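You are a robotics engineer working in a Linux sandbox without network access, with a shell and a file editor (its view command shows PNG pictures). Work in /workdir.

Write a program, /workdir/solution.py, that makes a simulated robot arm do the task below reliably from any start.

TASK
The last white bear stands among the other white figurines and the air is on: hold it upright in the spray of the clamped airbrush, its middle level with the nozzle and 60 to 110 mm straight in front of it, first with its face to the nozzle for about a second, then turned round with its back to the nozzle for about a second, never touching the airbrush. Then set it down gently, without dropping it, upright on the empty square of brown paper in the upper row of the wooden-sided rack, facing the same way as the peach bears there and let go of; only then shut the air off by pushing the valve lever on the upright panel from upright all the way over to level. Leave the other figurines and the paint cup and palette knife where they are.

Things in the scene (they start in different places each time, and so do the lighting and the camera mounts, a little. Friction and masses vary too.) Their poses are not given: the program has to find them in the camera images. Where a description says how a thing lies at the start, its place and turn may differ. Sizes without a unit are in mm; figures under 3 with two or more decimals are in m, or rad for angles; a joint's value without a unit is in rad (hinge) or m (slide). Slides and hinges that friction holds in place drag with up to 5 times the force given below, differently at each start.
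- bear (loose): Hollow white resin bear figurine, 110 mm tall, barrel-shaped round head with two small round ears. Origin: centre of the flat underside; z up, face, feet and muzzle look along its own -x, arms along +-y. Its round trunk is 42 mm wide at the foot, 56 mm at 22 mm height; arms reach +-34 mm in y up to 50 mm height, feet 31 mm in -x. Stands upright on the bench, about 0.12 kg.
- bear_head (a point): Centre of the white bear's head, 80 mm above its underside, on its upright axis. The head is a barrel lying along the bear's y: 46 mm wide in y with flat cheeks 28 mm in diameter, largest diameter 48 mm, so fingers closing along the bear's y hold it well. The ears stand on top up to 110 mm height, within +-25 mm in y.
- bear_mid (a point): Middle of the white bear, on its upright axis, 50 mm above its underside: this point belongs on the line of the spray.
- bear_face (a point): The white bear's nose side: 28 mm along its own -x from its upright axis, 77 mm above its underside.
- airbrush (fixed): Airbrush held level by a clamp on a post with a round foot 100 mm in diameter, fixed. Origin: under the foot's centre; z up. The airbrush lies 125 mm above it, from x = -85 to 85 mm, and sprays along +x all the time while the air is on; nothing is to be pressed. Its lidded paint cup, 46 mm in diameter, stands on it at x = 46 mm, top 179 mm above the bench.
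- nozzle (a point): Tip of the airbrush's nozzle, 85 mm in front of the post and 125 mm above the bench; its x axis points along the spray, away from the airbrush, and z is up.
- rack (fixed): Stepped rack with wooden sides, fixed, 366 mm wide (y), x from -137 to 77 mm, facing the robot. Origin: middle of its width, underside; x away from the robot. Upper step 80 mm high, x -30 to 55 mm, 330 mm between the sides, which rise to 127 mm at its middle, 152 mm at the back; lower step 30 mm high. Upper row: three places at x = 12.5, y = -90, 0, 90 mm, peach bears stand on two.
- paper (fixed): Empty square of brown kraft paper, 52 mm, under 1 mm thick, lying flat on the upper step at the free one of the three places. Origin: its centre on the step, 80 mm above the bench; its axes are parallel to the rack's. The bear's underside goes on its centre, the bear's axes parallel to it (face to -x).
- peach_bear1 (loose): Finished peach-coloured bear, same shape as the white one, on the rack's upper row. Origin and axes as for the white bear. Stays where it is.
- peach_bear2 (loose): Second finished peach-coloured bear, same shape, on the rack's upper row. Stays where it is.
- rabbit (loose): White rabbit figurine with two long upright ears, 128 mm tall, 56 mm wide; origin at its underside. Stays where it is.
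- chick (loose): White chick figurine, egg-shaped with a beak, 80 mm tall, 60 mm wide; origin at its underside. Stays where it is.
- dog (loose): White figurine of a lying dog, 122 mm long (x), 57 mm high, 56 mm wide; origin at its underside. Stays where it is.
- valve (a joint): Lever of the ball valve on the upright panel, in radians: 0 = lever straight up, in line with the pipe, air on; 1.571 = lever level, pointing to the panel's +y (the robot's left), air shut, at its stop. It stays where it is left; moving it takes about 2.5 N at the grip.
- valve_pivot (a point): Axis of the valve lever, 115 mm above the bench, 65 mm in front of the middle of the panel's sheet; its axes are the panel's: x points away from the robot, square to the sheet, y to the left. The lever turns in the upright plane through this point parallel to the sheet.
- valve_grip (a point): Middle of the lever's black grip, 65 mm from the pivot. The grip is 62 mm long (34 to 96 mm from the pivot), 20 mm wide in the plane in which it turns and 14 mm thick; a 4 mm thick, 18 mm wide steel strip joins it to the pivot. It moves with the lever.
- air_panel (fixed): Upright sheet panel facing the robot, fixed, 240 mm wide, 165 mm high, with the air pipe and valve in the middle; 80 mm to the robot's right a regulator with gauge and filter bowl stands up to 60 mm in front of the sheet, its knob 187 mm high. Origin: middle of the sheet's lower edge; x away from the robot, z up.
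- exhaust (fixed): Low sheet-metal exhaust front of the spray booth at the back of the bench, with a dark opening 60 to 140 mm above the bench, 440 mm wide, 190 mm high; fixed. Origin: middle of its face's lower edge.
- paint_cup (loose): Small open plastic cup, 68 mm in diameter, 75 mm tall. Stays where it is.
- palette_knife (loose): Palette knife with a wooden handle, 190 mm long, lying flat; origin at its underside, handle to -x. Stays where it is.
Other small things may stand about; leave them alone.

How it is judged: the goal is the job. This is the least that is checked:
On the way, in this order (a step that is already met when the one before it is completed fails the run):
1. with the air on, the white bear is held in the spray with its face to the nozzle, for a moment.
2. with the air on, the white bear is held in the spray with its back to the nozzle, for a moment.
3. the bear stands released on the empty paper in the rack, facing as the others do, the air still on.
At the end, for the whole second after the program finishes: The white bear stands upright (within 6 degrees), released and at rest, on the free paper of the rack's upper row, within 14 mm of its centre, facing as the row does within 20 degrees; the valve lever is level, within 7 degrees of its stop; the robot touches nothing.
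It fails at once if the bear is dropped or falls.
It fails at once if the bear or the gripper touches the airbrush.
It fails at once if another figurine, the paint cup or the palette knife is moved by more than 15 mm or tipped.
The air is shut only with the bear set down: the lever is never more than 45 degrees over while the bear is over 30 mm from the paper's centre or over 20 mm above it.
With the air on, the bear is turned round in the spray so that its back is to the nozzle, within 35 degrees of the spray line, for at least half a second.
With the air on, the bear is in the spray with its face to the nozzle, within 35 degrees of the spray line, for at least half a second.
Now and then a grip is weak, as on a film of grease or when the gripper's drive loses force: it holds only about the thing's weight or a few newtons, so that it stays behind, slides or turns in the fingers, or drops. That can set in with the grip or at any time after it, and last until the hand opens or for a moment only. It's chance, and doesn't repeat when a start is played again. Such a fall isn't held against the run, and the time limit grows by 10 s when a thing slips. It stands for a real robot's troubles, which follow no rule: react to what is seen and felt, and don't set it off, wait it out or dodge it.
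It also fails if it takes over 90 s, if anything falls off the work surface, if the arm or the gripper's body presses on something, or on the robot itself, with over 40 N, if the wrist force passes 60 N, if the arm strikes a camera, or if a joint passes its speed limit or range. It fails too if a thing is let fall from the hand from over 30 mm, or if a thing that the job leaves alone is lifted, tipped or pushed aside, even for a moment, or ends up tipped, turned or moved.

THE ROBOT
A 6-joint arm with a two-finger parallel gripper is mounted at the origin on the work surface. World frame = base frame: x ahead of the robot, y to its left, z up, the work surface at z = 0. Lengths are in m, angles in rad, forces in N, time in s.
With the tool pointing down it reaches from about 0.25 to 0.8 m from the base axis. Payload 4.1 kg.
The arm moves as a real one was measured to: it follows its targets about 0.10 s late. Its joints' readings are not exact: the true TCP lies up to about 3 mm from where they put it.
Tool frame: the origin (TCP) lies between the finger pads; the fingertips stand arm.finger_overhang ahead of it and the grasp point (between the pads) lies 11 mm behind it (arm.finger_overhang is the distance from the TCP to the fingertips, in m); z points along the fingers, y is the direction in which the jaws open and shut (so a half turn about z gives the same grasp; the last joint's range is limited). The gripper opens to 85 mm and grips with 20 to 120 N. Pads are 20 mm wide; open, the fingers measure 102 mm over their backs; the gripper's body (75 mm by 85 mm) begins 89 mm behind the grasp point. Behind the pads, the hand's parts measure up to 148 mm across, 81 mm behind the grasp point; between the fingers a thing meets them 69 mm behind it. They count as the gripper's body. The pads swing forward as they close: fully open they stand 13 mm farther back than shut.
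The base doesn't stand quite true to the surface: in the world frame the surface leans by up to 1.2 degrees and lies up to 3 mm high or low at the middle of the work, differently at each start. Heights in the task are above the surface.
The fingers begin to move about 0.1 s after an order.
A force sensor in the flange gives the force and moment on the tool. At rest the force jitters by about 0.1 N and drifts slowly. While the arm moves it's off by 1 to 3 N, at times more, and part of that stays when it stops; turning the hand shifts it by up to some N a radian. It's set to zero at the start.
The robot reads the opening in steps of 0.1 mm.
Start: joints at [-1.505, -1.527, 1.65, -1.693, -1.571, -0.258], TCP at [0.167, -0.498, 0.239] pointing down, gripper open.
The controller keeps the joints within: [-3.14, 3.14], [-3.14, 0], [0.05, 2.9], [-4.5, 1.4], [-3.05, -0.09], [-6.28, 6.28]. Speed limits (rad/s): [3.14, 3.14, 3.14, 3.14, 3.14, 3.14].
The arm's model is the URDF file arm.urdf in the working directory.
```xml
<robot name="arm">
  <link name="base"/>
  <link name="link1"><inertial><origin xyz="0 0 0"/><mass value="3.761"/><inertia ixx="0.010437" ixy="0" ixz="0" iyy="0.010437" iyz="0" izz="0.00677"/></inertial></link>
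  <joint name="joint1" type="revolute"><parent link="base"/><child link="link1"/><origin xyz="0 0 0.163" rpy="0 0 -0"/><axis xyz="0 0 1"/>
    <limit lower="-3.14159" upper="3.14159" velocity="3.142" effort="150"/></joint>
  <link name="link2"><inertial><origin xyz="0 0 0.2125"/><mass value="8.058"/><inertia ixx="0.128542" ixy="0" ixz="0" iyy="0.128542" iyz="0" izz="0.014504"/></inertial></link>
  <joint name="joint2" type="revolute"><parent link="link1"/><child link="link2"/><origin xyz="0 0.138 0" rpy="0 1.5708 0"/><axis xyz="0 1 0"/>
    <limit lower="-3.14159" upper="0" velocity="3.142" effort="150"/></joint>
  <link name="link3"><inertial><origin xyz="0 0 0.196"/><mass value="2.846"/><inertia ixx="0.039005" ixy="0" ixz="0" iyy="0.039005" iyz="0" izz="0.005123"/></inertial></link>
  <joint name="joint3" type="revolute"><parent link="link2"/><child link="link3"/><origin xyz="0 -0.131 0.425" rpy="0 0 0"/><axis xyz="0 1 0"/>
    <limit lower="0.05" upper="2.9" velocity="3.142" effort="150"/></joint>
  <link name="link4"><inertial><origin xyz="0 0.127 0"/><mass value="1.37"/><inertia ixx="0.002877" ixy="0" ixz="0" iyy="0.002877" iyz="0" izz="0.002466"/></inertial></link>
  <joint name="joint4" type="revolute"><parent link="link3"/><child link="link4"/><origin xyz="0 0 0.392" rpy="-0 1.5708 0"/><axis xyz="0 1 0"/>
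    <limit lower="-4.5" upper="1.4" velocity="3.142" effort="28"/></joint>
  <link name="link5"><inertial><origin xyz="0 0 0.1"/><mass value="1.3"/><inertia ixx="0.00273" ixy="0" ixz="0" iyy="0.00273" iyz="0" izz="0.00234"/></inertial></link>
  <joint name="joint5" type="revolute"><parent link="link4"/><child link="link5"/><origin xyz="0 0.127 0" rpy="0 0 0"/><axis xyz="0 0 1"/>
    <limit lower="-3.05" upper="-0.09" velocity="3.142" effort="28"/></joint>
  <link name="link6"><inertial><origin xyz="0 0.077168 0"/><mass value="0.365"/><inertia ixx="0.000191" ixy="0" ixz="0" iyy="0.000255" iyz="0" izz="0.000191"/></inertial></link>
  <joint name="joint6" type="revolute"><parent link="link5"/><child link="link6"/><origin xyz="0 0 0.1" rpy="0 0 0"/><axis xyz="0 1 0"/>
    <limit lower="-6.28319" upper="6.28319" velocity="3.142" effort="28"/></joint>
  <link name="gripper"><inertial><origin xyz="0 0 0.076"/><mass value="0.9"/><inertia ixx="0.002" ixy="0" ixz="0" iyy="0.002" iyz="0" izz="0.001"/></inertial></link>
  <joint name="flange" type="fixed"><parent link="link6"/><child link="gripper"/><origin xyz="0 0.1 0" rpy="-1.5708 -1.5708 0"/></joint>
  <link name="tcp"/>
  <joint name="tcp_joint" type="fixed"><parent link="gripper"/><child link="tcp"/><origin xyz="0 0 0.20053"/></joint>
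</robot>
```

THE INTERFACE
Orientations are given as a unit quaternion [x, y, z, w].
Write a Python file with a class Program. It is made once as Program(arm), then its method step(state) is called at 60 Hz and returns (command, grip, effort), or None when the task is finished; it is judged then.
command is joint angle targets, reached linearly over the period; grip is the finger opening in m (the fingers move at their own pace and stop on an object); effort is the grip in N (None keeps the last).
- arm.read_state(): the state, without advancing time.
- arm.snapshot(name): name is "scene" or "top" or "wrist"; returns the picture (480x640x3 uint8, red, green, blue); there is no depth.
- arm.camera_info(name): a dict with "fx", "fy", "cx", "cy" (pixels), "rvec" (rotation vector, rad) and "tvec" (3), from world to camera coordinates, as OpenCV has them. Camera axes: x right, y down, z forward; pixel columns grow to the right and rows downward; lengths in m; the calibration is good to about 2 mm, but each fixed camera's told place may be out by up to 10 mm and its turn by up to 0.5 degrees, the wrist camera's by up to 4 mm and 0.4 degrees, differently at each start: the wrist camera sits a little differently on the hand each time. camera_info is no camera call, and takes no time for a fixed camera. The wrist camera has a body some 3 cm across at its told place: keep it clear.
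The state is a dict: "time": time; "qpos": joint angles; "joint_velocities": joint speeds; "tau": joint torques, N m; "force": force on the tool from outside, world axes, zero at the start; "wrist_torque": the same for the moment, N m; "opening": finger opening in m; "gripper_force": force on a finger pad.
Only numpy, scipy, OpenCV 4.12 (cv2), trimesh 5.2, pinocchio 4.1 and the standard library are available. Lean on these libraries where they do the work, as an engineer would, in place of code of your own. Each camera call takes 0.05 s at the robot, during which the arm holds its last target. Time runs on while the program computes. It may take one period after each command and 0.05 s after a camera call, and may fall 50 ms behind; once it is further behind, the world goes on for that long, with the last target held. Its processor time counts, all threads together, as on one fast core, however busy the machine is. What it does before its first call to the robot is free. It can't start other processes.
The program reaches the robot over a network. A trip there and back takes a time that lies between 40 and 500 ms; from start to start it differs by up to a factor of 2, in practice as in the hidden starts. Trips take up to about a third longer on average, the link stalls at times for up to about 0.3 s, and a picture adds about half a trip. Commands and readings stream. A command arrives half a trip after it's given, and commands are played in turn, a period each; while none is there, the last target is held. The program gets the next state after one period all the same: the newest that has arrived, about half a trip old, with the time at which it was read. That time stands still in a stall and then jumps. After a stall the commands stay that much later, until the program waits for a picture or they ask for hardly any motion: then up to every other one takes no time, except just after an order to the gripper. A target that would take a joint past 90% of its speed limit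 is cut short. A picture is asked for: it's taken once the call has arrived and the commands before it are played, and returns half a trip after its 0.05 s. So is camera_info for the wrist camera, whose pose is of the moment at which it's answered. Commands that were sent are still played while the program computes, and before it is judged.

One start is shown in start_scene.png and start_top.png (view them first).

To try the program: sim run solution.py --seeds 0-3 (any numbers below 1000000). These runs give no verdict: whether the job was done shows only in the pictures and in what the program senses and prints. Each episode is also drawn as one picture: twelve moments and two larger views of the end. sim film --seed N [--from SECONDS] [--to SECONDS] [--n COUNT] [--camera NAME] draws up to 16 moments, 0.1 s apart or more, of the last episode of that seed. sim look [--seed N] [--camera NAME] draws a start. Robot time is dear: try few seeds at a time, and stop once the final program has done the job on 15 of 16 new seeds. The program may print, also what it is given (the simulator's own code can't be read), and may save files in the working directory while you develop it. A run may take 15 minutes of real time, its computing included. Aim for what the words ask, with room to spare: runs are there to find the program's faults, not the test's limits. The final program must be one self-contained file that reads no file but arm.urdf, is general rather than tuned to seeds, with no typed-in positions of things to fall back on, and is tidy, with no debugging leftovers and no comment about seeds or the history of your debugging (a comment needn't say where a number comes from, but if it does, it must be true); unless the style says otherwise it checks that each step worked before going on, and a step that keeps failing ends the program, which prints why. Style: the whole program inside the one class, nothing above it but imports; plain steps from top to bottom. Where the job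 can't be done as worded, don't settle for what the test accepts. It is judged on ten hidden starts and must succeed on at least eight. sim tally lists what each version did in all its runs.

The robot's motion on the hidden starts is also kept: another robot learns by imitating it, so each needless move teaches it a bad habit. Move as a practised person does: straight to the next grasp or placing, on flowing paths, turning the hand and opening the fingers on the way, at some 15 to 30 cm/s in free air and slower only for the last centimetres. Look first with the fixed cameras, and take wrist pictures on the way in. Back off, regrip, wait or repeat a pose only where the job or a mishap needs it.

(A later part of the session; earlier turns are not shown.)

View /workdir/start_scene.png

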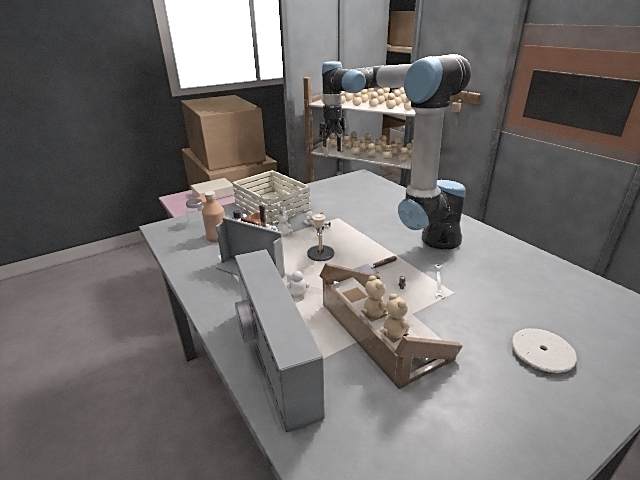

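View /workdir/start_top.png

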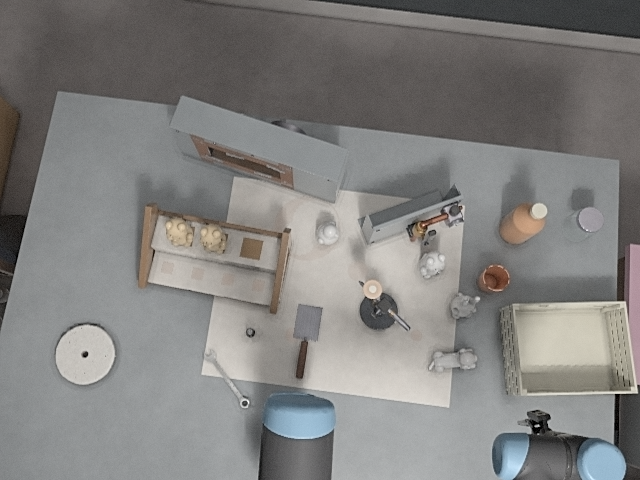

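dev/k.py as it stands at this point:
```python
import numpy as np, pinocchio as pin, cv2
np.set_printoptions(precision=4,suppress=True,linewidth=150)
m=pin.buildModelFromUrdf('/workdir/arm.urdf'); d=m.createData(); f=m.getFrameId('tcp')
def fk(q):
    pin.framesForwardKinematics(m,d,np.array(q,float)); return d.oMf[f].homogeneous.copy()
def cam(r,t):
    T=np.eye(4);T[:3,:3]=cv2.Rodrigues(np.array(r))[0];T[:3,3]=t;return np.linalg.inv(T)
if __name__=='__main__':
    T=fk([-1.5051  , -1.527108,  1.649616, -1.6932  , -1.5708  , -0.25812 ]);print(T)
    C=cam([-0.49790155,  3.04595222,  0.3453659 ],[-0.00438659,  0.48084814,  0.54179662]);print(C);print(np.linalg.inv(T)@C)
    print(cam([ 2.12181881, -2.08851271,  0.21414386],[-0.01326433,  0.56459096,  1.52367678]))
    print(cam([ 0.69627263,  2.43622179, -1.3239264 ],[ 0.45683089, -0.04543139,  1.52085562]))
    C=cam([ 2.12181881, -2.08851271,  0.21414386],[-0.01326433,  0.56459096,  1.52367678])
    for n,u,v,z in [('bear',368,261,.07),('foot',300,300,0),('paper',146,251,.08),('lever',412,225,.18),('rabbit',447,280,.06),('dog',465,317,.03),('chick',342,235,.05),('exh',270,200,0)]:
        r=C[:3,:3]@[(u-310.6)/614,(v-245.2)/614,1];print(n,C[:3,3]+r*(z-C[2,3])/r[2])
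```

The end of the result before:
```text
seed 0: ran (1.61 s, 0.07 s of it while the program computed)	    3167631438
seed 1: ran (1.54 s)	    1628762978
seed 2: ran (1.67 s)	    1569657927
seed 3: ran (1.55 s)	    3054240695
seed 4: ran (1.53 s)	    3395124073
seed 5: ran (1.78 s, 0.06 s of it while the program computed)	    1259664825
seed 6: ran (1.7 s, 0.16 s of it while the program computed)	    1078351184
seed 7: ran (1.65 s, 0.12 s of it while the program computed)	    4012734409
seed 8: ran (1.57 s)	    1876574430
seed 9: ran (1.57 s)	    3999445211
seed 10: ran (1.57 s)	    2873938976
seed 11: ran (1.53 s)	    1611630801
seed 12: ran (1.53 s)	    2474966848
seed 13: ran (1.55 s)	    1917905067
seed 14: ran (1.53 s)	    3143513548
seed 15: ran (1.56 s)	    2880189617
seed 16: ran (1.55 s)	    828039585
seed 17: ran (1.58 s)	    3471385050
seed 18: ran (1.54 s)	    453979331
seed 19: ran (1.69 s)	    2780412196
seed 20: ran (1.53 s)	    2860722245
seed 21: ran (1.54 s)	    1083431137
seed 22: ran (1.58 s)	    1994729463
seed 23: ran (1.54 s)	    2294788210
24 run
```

```bash
cd /workdir; awk '/^seed/{s=$2; sub(":","",s); system("mv data/fix_"$NF".pkl data/fix"s".pkl")}' data/fix.txt
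cat > dev/u.py <<'E'
import numpy as np, cv2, pickle
from k import *
def load(s): return pickle.load(open(f'/workdir/data/fix{s}.pkl','rb'))
def proj(ci,P):
    P=np.asarray(P,float); c=P@cv2.Rodrigues(ci['rvec'])[0].T+ci['tvec']
    return np.stack([ci['fx']*c[...,0]/c[...,2]+ci['cx'],ci['fy']*c[...,1]/c[...,2]+ci['cy']],-1)
def ortho(im,ci,z,x0=.2,x1=.8,y0=-.55,y1=.65,r=.002):
    X,Y=np.meshgrid(np.arange(x1,x0,-r),np.arange(y1,y0,-r),indexing='ij')
    uv=proj(ci,np.stack([X,Y,X*0+z],-1)).astype('f4')
    return cv2.remap(im,uv[...,0],uv[...,1],cv2.INTER_CUBIC)
def sheet(ims,n,fn,rgb=True):
    ims=list(ims)
    while len(ims)%n: ims.append(ims[0]*0)
    S=np.vstack([np.hstack(ims[i:i+n]) for i in range(0,len(ims),n)])
    cv2.imwrite(fn,S[...,::-1] if S.ndim==3 and rgb else S)
E
cd dev; python3 -c "
from u import *
sheet([ortho(*load(s)['top'],.08) for s in range(12,24)],3,'/tmp/a.png')"
```

View /tmp/a.png

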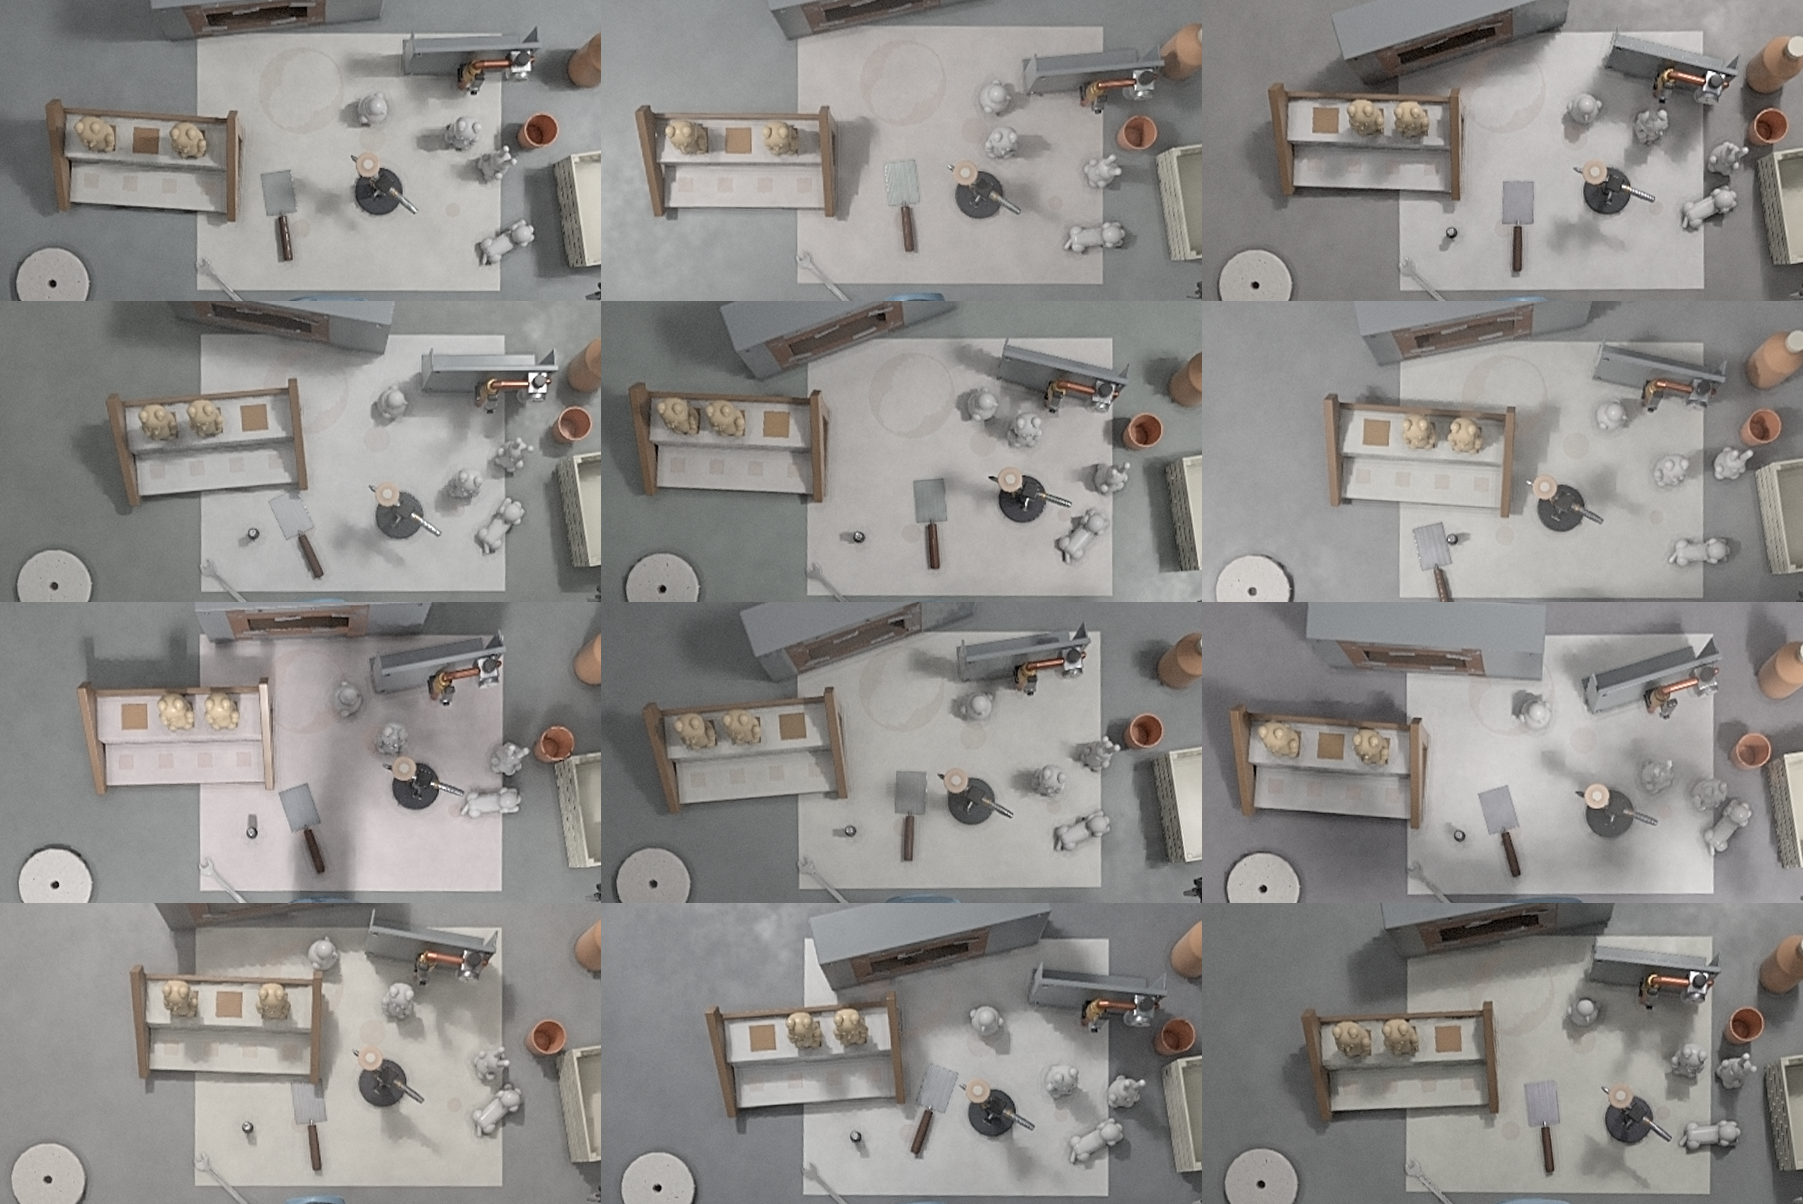

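```bash
cd /workdir/dev; python3 -c "
from u import *
sheet([ortho(*load(s)['top'],.125,.3,.7,-.15,.35,.0008) for s in (17,21,4)]+[cv2.resize(load(s)['scene'][0][180:380,250:500],(625,500),interpolation=cv2.INTER_CUBIC) for s in (17,21,4)],3,'/tmp/a.png')"
```

View /tmp/a.png

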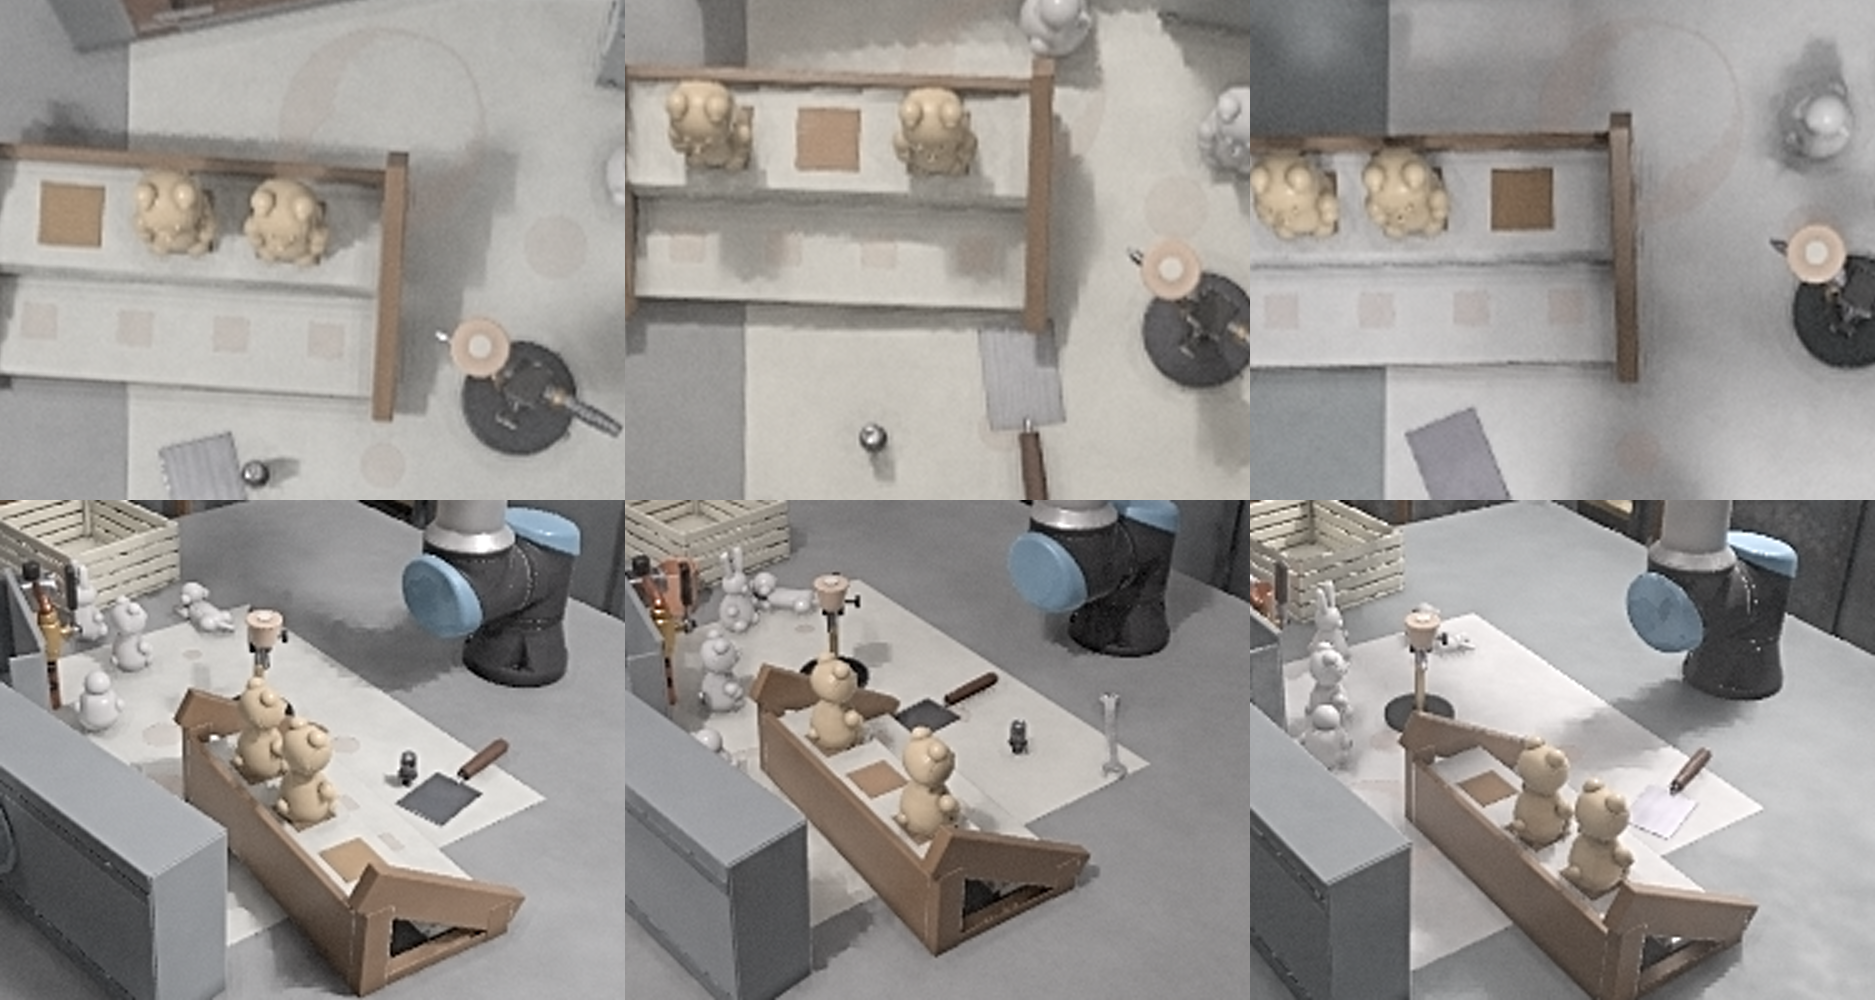

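```bash
cd /workdir; cat > dev/p2.py <<'E'
import numpy as np, pickle, pinocchio as pin, cv2
from scipy.spatial.transform import Rotation as Ro
class Program:
    def __init__(s,arm):
        s.arm=arm; s.m=pin.buildModelFromUrdf('arm.urdf'); s.d=s.m.createData(); s.f=s.m.getFrameId('tcp')
        s.q=arm.read_state()['qpos'].copy(); s.g=s.run()
    def fk(s,q):
        pin.framesForwardKinematics(s.m,s.d,q); return s.d.oMf[s.f].copy()
    def ik(s,T,q):
        q=q.copy()
        for i in range(200):
            e=pin.log6(s.fk(q).actInv(T)).vector
            J=pin.computeFrameJacobian(s.m,s.d,q,s.f)
            dq=np.linalg.solve(J,e); q+=dq*min(1,.2/max(abs(dq).max(),1e-9))
        return q
    def run(s):
        out=[]
        B=(.524,-.151,.06);V=(.61,-.25,.13);A=(.43,.02,.12);P=(.54,.36,.08)
        # target, tool yaw, tilt (camera looks along tool x by this), camera distance
        for tg,yaw,tilt,dist in [(B,0,0,.40),(B,0,-5,.34),(B,0,45,.44),(V,0,45,.42),(V,0,0,.42),(B,60,40,.42),(B,90,0,.36),(A,90,0,.36),(A,0,0,.36),(A,-30,40,.42),(P,0,0,.46),(P,70,40,.5)]:
            R=(Ro.from_euler('z',yaw,degrees=True)*Ro.from_euler('y',-tilt,degrees=True)*Ro.from_euler('x',180,degrees=True)).as_matrix()
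            p=np.array(tg)-R@np.array([.065,0,-.181+dist])
            q=s.ik(pin.SE3(R,p),s.q); print(p.round(3),q.round(2))
            n=int(60*max(.8,abs(q-s.q).max()/.9)); q0=s.q
            for t in np.linspace(0,1,n):
                s.q=q0+(q-q0)*t*t*(3-2*t); yield
            for i in range(12): yield
            im=s.arm.snapshot('wrist'); ci=s.arm.camera_info('wrist')
            out.append((im,ci,s.arm.read_state()['qpos'],s.q))
        pickle.dump(out,open('data/scan0.pkl','wb'))
    def step(s,st):
        try: next(s.g)
        except StopIteration: return None
        return s.q,.085,40
E
python3 - <<'E'
import sys;sys.path.insert(0,'dev')
import p2,numpy as np
class A:
    def read_state(s): return {'qpos':np.array([-1.505,-1.527,1.65,-1.693,-1.571,-.258])}
    def snapshot(s,n):pass
    def camera_info(s,n):pass
p=p2.Program(A());zs=[]
while p.step(0) is not None: zs.append(p.fk(p.q).translation.copy())
zs=np.array(zs);print(len(zs)/60,zs[:,2].min())
E
```

```text
[ 0.459 -0.151  0.279] [-0.6  -1.64  1.66 -1.59 -1.57 -0.6 ]
[ 0.473 -0.151  0.224] [-0.55 -1.53  1.68 -1.64 -1.62 -0.55]
[ 0.295 -0.151  0.197] [-1.96 -2.63  2.44 -1.01 -0.86 -2.1 ]
[ 0.395 -0.25   0.253] [-1.39 -2.06  2.29 -1.98 -0.8  -1.31]
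[ 0.545 -0.25   0.369] [-0.66 -1.32  1.08 -1.33 -1.57 -0.66]
[ 0.422 -0.327  0.201] [-1.22 -1.31  1.56 -1.32 -1.05 -2.4 ]
[ 0.524 -0.216  0.239] [-0.63 -1.43  1.54 -1.68 -1.57 -2.2 ]
[ 0.43  -0.045  0.299] [-0.42 -1.76  1.71 -1.52 -1.57 -1.99]
[0.365 0.02  0.299] [-0.32 -1.93  1.83 -1.47 -1.57 -0.32]
[0.254 0.122 0.261] [ 0.59 -2.33  2.37 -1.97 -2.18  1.  ]
[0.475 0.36  0.359] [ 0.42 -1.34  1.13 -1.36 -1.57  0.42]
[0.453 0.121 0.283] [-0.51 -1.86  1.97 -1.55 -0.88 -1.77]
18.95 0.19717871555019023
```

```bash
cd /workdir; sed -i 's/(B,0,45,.44)/(B,20,30,.39)/; s/(A,-30,40,.42)/(A,-50,30,.38)/; s/(V,0,45,.42)/(V,0,40,.40)/' dev/p2.py; sim run dev/p2.py --seeds 0; cd dev; python3 -c "
from u import *
S=pickle.load(open('../data/scan0.pkl','rb'))
sheet([s[0] for s in S[:6]],3,'/tmp/a.png');sheet([s[0] for s in S[6:]],3,'/tmp/b.png')
for im,ci,q,qc in S: print((np.linalg.inv(fk(q))@cam(ci['rvec'],ci['tvec']))[:3,3],q-qc)
"
```

View /tmp/a.png

View /tmp/b.png

```text
seed 0: ran (21.42 s)
  peaks (forces smoothed over 0.04 s; joint_speed as a share of its limit): {'wrist_N': 4.4, 'joint_speed': 0.44}
  printed:
    [ 0.459 -0.151  0.279] [-0.6  -1.64  1.66 -1.59 -1.57 -0.6 ]
    [ 0.473 -0.151  0.224] [-0.55 -1.53  1.68 -1.64 -1.62 -0.55]
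    [ 0.373 -0.206  0.208] [-1.24 -1.96  2.19 -1.78 -1.05 -1.59]
    [ 0.419 -0.25   0.256] [-1.24 -1.98  2.22 -2.07 -0.92 -1.15]
    [ 0.545 -0.25   0.369] [-0.66 -1.32  1.08 -1.33 -1.57 -0.66]
    [ 0.422 -0.327  0.201] [-1.22 -1.31  1.56 -1.32 -1.05 -2.4 ]
    [ 0.524 -0.216  0.239] [-0.63 -1.43  1.54 -1.68 -1.57 -2.2 ]
    [ 0.43  -0.045  0.299] [-0.42 -1.76  1.71 -1.52 -1.57 -1.99]
    [0.365 0.02  0.299] [-0.32 -1.93  1.83 -1.47 -1.57 -0.32]
    [0.33  0.139 0.26 ] [ 0.43 -1.98  2.1  -1.84 -2.07  1.26]
    [0.475 0.36  0.359] [ 0.42 -1.34  1.13 -1.36 -1.57  0.42]
    [0.453 0.121 0.283] [-0.51 -1.86  1.97 -1.55 -0.88 -1.77]
seed 0 drawn, picture: /workdir/pics/film_26_0.png
1 run
[ 0.0649  0.0044 -0.1813] [ 0.0001 -0.      0.     -0.      0.      0.0001]
[ 0.0649  0.0044 -0.1813] [ 0.  0. -0.  0.  0. -0.]
[ 0.0649  0.0044 -0.1813] [-0.     -0.     -0.      0.     -0.      0.0001]
[ 0.0649  0.0044 -0.1813] [-0.     -0.      0.      0.     -0.     -0.0001]
[ 0.0649  0.0044 -0.1813] [ 0.  0.  0. -0.  0. -0.]
[ 0.0649  0.0044 -0.1813] [ 0.      0.     -0.      0.     -0.      0.0001]
[ 0.0649  0.0044 -0.1813] [ 0.0001 -0.0001 -0.      0.0001  0.0002 -0.0001]
[ 0.0649  0.0044 -0.1813] [ 0.     -0.0001 -0.     -0.     -0.     -0.    ]
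[ 0.0649  0.0044 -0.1813] [ 0. -0.  0.  0. -0. -0.]
[ 0.0649  0.0044 -0.1813] [ 0.     -0.      0.      0.      0.     -0.0001]
[ 0.0649  0.0044 -0.1813] [-0.      0.      0.0002 -0.0002 -0.0002  0.0003]
[ 0.0649  0.0044 -0.1813] [ 0.      0.     -0.      0.     -0.0001  0.0002]
```

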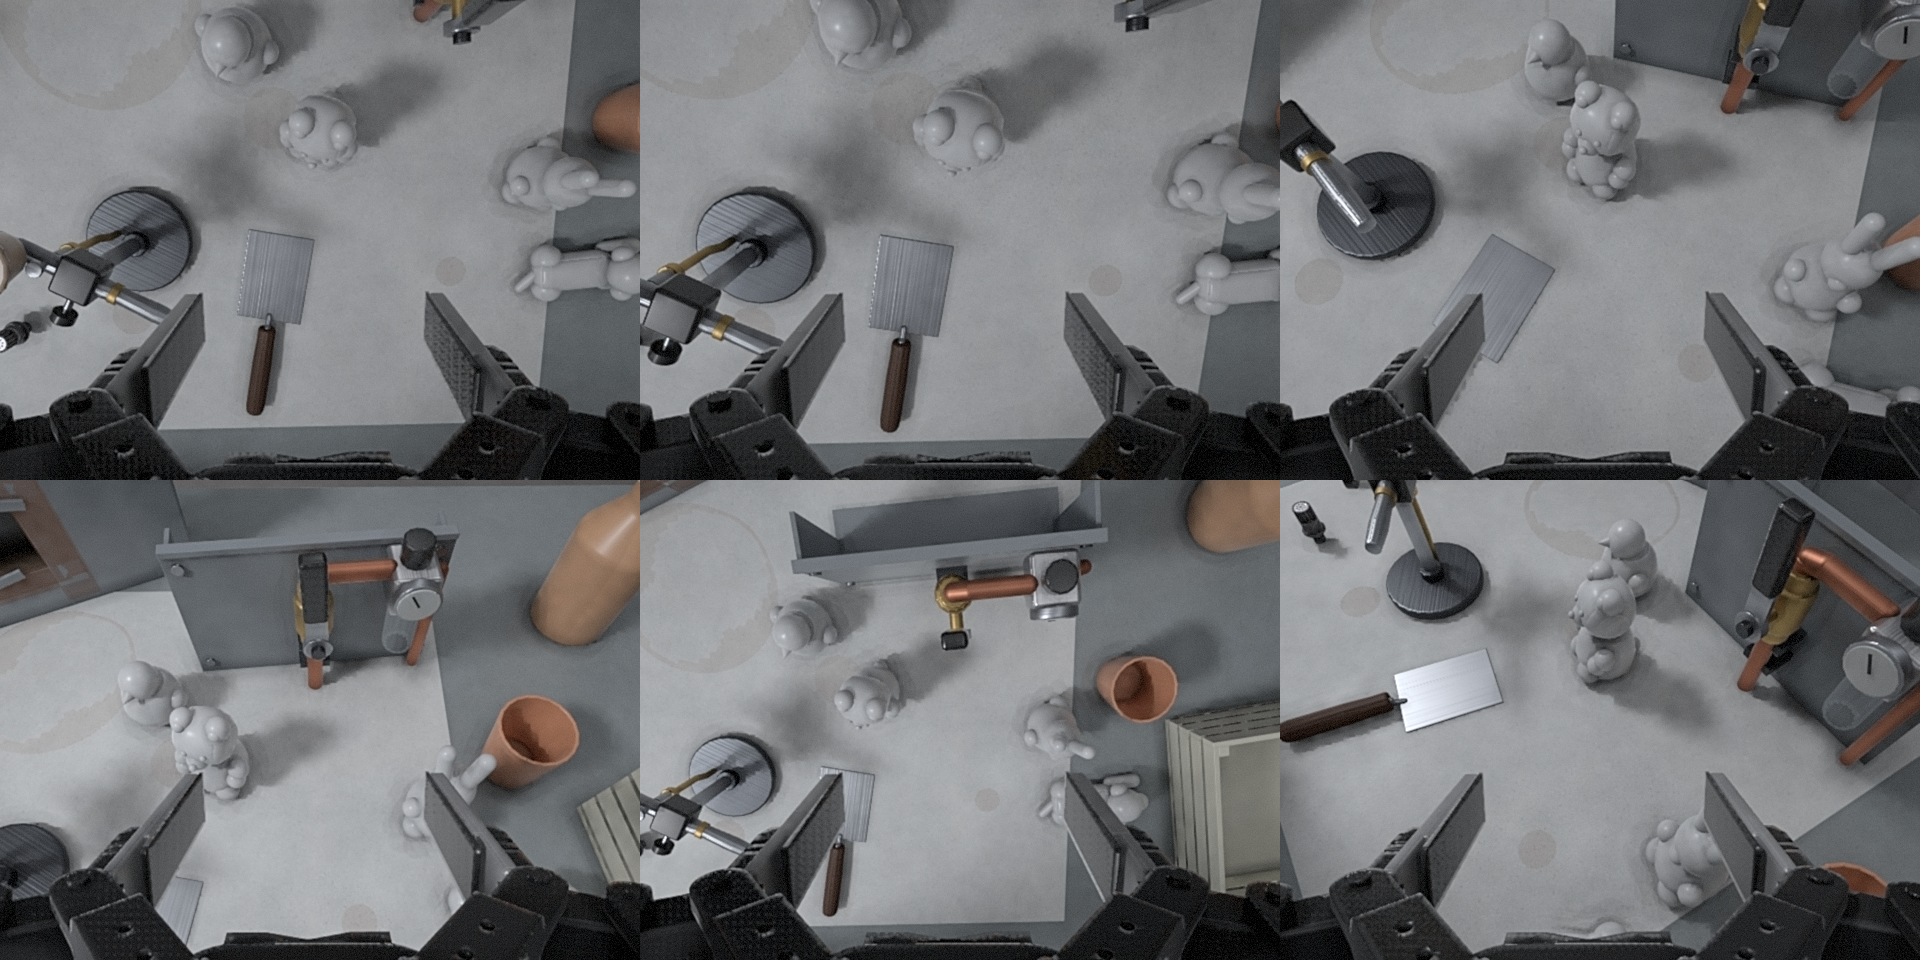

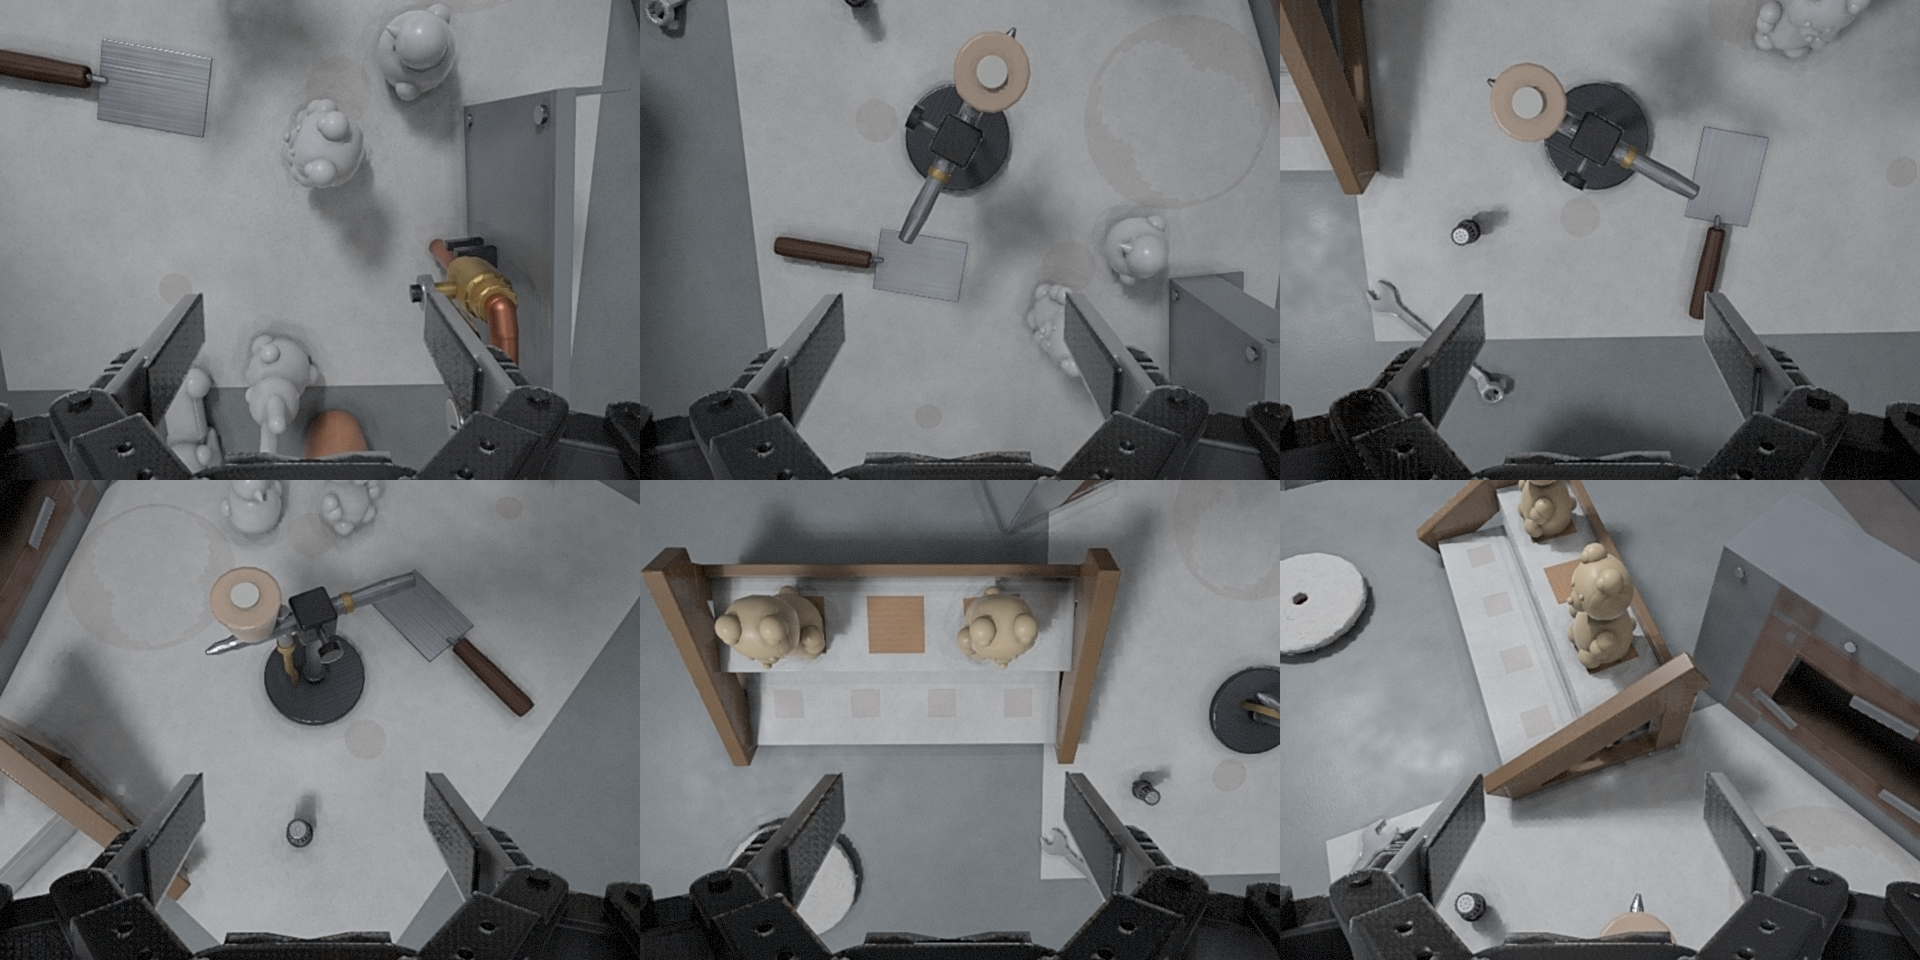

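```bash
cd /workdir/dev; python3 -c "
from u import *
S=pickle.load(open('../data/scan0.pkl','rb'))
o=[]
for i,P in [(k,(.524,-.151,.06)) for k in (0,1,2,3,5,6)]+[(10,(.54,.325,.14)),(11,(.54,.325,.14))]:
    im,ci,q,_=S[i];c=proj(ci,P); p=cv2.getRectSubPix(im,(140,140),tuple(map(float,c)))
    p=cv2.resize(p,None,fx=3.4,fy=3.4,interpolation=cv2.INTER_CUBIC).astype(float)
    o.append(np.clip((p-60)*2,0,255).astype('u1'))
sheet(o,4,'/tmp/a.png')
"
```

View /tmp/a.png

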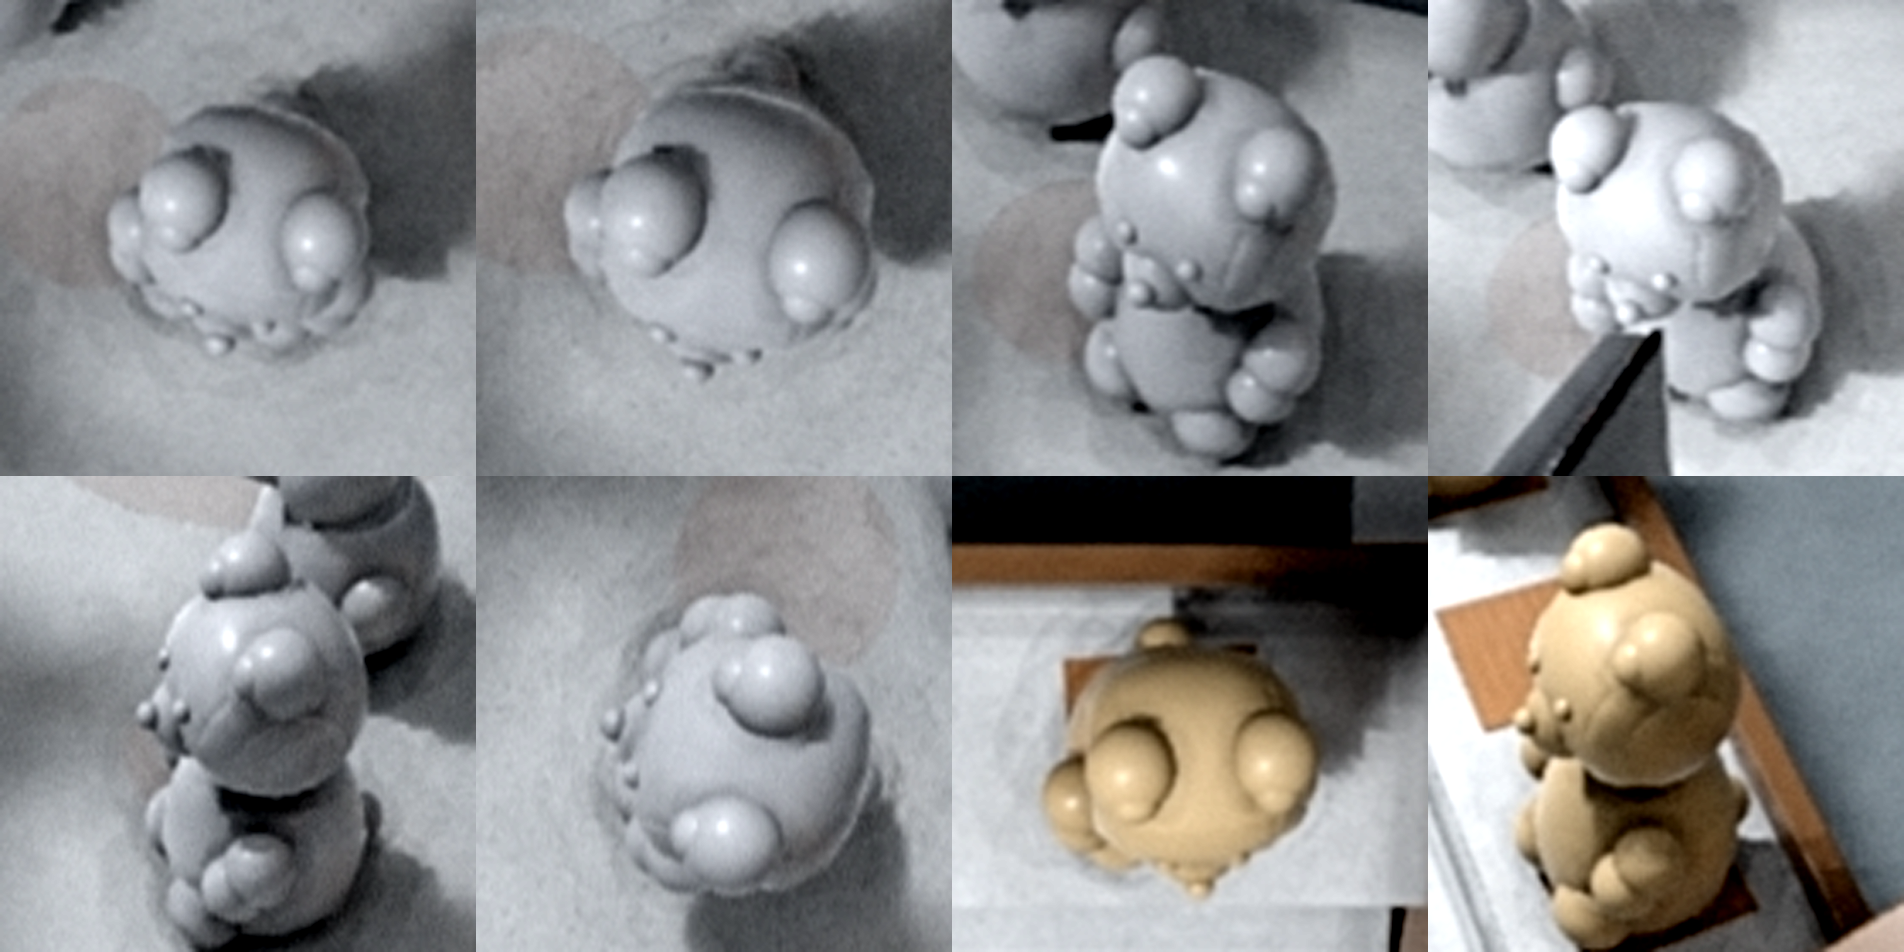

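```bash
cd /workdir/dev; cat > fitbear.py <<'E'
from u import *
from scipy.optimize import least_squares
from scipy.spatial.transform import Rotation as Ro
S=pickle.load(open('../data/scan0.pkl','rb'))
M0=np.array([[0,0,22,28,28,33],[0,0,80,24,25,24],[-21,0,75,7,10,7],[-28,0,78,2.5,2.5,2.5],[-19,0,26,10,16,18],[28,0,14,7,7,7],
 [0,16,101,9,9,9],[-6,16,101,5,5,5],[-22,9,86,2.2,2.2,2.2],[-6,26,36,9,8,14],[-14,25,28,7,7,7],[-20,14,8,11,9,8]],float)
def full(M): return np.vstack([M,M[6:]*[1,-1,1,1,1,1]])/1000
def virt(im,ci,P,res,n):
    C=cam(ci['rvec'],ci['tvec']);o=C[:3,3];z=P-o;d=np.linalg.norm(z);z/=d
    x=np.cross(C[:3,1],z);x/=np.linalg.norm(x);y=np.cross(z,x)
    g=(np.arange(n)-(n-1)/2)*res
    pts=P+g[None,:,None]*x+g[:,None,None]*y
    uv=proj(ci,pts).astype('f4')
    return cv2.remap(im,uv[...,0],uv[...,1],cv2.INTER_LINEAR),o,pts-o
def render(E,o,rays,p,yaw):
    R=Ro.from_euler('z',yaw).as_matrix();o=(o-p)@R;D=rays.reshape(-1,3)@R
    t=-o[2]/D[:,2];N=np.zeros_like(D);m=np.zeros(len(D))
    for e in E:
        a=(o-e[:3])/e[3:];d=D/e[3:];A=np.einsum('ij,ij->i',d,d);B=d@a;q=B*B-A*(a@a-1);i=np.flatnonzero(q>0)
        tt=(-B[i]-np.sqrt(q[i]))/A[i];k=tt<t[i];i=i[k];t[i]=tt[k];n=(a+d[i]*t[i,None])/e[3:];N[i]=n/np.linalg.norm(n,axis=1)[:,None];m[i]=1
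    n=rays.shape[0];dep=(t*np.linalg.norm(D,axis=1)).reshape(n,n)
    return np.dstack([m.reshape(n,n),(N@R.T).reshape(n,n,3),dep])
G=lambda a,s:cv2.GaussianBlur(a,(0,0),s)
res=.0006;n=200
V=[virt(S[i][0],S[i][1],np.array([.524,-.151,.058]),res,n) for i in (0,1,2,5,6)]+[virt(S[i][0],S[i][1],np.array([.54,.325,.138]),res,n) for i in (10,11)]
def hp(a,s): return G(a,s)-G(a,7)
def feats(E,v,p,yaw):
    F=render(E,v[1],v[2],p,yaw);ao=np.clip(F[...,4]-G(F[...,4],5),0,.01)*100
    return np.dstack([F[...,:4],ao*F[...,0]])
def resid(E,k,pose,W,s,show=False):
    v=V[k];F=feats(E,v,pose[:3],pose[3]);I=hp(np.log(v[0].mean(2)+10),s)
    A=(hp(F,s+.5)*W[...,None]).reshape(-1,5);b=(I*W).ravel();b=b/np.linalg.norm(b);c=np.linalg.lstsq(A,b,rcond=None)[0]
    if show: return (A@c).reshape(n,n),b.reshape(n,n)
    return (A@c-b).reshape(n,n)[::2,::2].ravel()*2
if __name__=='__main__':
  from scipy.optimize import minimize
  P=[]
  for k in range(7):
    base=np.array([.524,-.151,0,-.25]) if k<5 else np.array([.54,.325,.08,0])
    best=None
    def w(p): return G(cv2.dilate(render(full(M0),*V[k][1:],p[:3],p[3])[...,0],np.ones((5,5))),2)
    for dx in (-.012,-.006,0,.006,.012):
      for dy in (-.012,-.006,0,.006,.012):
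        p=base+[dx,dy,0,0];c=(resid(full(M0),k,p,w(p),2.5)**2).sum()
        if best is None or c<best[0]:best=c,p
    p=best[1]
    for s in (2.5,1):
        W=w(p);r=least_squares(lambda x:resid(full(M0),k,p+(x-1)*[.01,.01,0,0][:4]+[0,0,0,(x[3]-1)*.3],W,s),np.ones(4),diff_step=.06,max_nfev=15);p=p+(r.x-1)*[.01,.01,0,.3]
    print(k,p,1-2*r.cost);P.append(p)
  M=M0.copy();P=np.array(P)
  free=np.ones(M.shape,bool);free[:6,1]=False;free[1,:3]=False;free[0,:2]=False
  for it in range(7):
    s=2 if it<2 else 1
    Ws=[G(cv2.dilate(render(full(M),*V[k][1:],P[k,:3],P[k,3])[...,0],np.ones((5,5))),2) for k in range(7)]
    f=lambda M,P:np.concatenate([resid(full(M),k,P[k],Ws[k],s) for k in range(7)]+[(M-M0)[free]*.012])
    r0=f(M,P);J=[]
    for i,j in zip(*np.nonzero(free)):
        d=np.zeros_like(M);d[i,j]=.4;J.append((f(M+d,P)-f(M-d,P))/.8)
    ex=[]
    for k in range(7):
        for j in (0,1):d=np.zeros_like(P);d[k,j]=.001;ex.append(d)
    for sl in (slice(0,5),slice(5,7)):
        for j,h in((2,.001),(3,.03)):d=np.zeros_like(P);d[sl,j]=h;ex.append(d)
    if it==0:P[:5,3]=np.median(P[:5,3]);P[5:,3]=P[5,3];r0=f(M,P)
    for d in ex:J.append((f(M,P+d*.4)-f(M,P-d*.4))/.8)
    J=np.array(J).T;x=-np.linalg.solve(J.T@J+1e-4*np.eye(J.shape[1]),J.T@r0)*1.3
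    M[free]+=x[:free.sum()];P=P+np.tensordot(x[free.sum():],ex,1);print(it,(r0**2).sum())
  print(M.round(1).tolist());print(P)
  o=[resid(full(M),k,P[k],Ws[k],1,True) for k in range(7)]
  sheet([cv2.resize(np.clip(128+a[j]*3000,0,255).astype('u1'),None,fx=1.35,fy=1.35) for j in (0,1) for a in o],7,'/tmp/a.png')
E
time OMP_NUM_THREADS=1 python3 fitbear.py
```

View /tmp/a.png

```text
0 [ 0.5294 -0.1568  0.     -0.2844] 0.223929017081278
1 [ 0.5314 -0.1584  0.     -0.1589] 0.21158229711235133
2 [ 0.5253 -0.1576  0.     -0.2903] 0.2733546223092923
3 [ 0.5252 -0.1642  0.     -0.3268] 0.15731734099515515
4 [ 0.5309 -0.1619  0.     -0.3413] 0.28519655421540935
5 [0.5307 0.3237 0.08   0.0417] 0.4472707451097846
6 [ 0.5327  0.3224  0.08   -0.0468] 0.11363366846311784
0 5.00915822890536
1 4.432904781626528
2 4.51491892770261
3 4.291100382964437
4 4.121910509924181
5 4.009370293264257
6 3.9535278214191454
[[0.0, 0.0, 23.4, 28.1, 28.8, 41.8], [0.0, 0.0, 80.0, 26.2, 27.7, 26.3], [-20.7, 0.0, 78.4, 7.6, 9.6, 8.5], [-30.2, 0.0, 79.9, 2.0, 3.3, 5.0], [-18.9, 0.0, 26.2, 10.7, 18.1, 17.7], [24.7, 0.0, 9.0, 9.9, 12.3, 12.2], [-0.8, 14.9, 100.4, 10.7, 10.3, 13.5], [-7.3, 14.8, 103.5, 6.1, 5.7, 7.1], [-24.0, 8.2, 88.2, 1.8, 3.1, 4.3], [-10.0, 25.0, 34.6, 10.9, 9.7, 19.3], [-16.6, 24.0, 35.3, 7.2, 7.9, 9.0], [-18.3, 14.4, 11.6, 12.9, 11.5, 17.1]]
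[[ 0.5295 -0.1554  0.0007 -0.2854]
 [ 0.5298 -0.1562  0.0007 -0.2854]
 [ 0.5249 -0.158   0.0007 -0.2854]
 [ 0.5264 -0.1637  0.0007 -0.2854]
 [ 0.5329 -0.1611  0.0007 -0.2854]
 [ 0.5304  0.3255  0.08    0.0568]
 [ 0.5312  0.3196  0.08    0.0568]]

real	7m12.001s
user	6m13.335s
sys	0m50.224s
```

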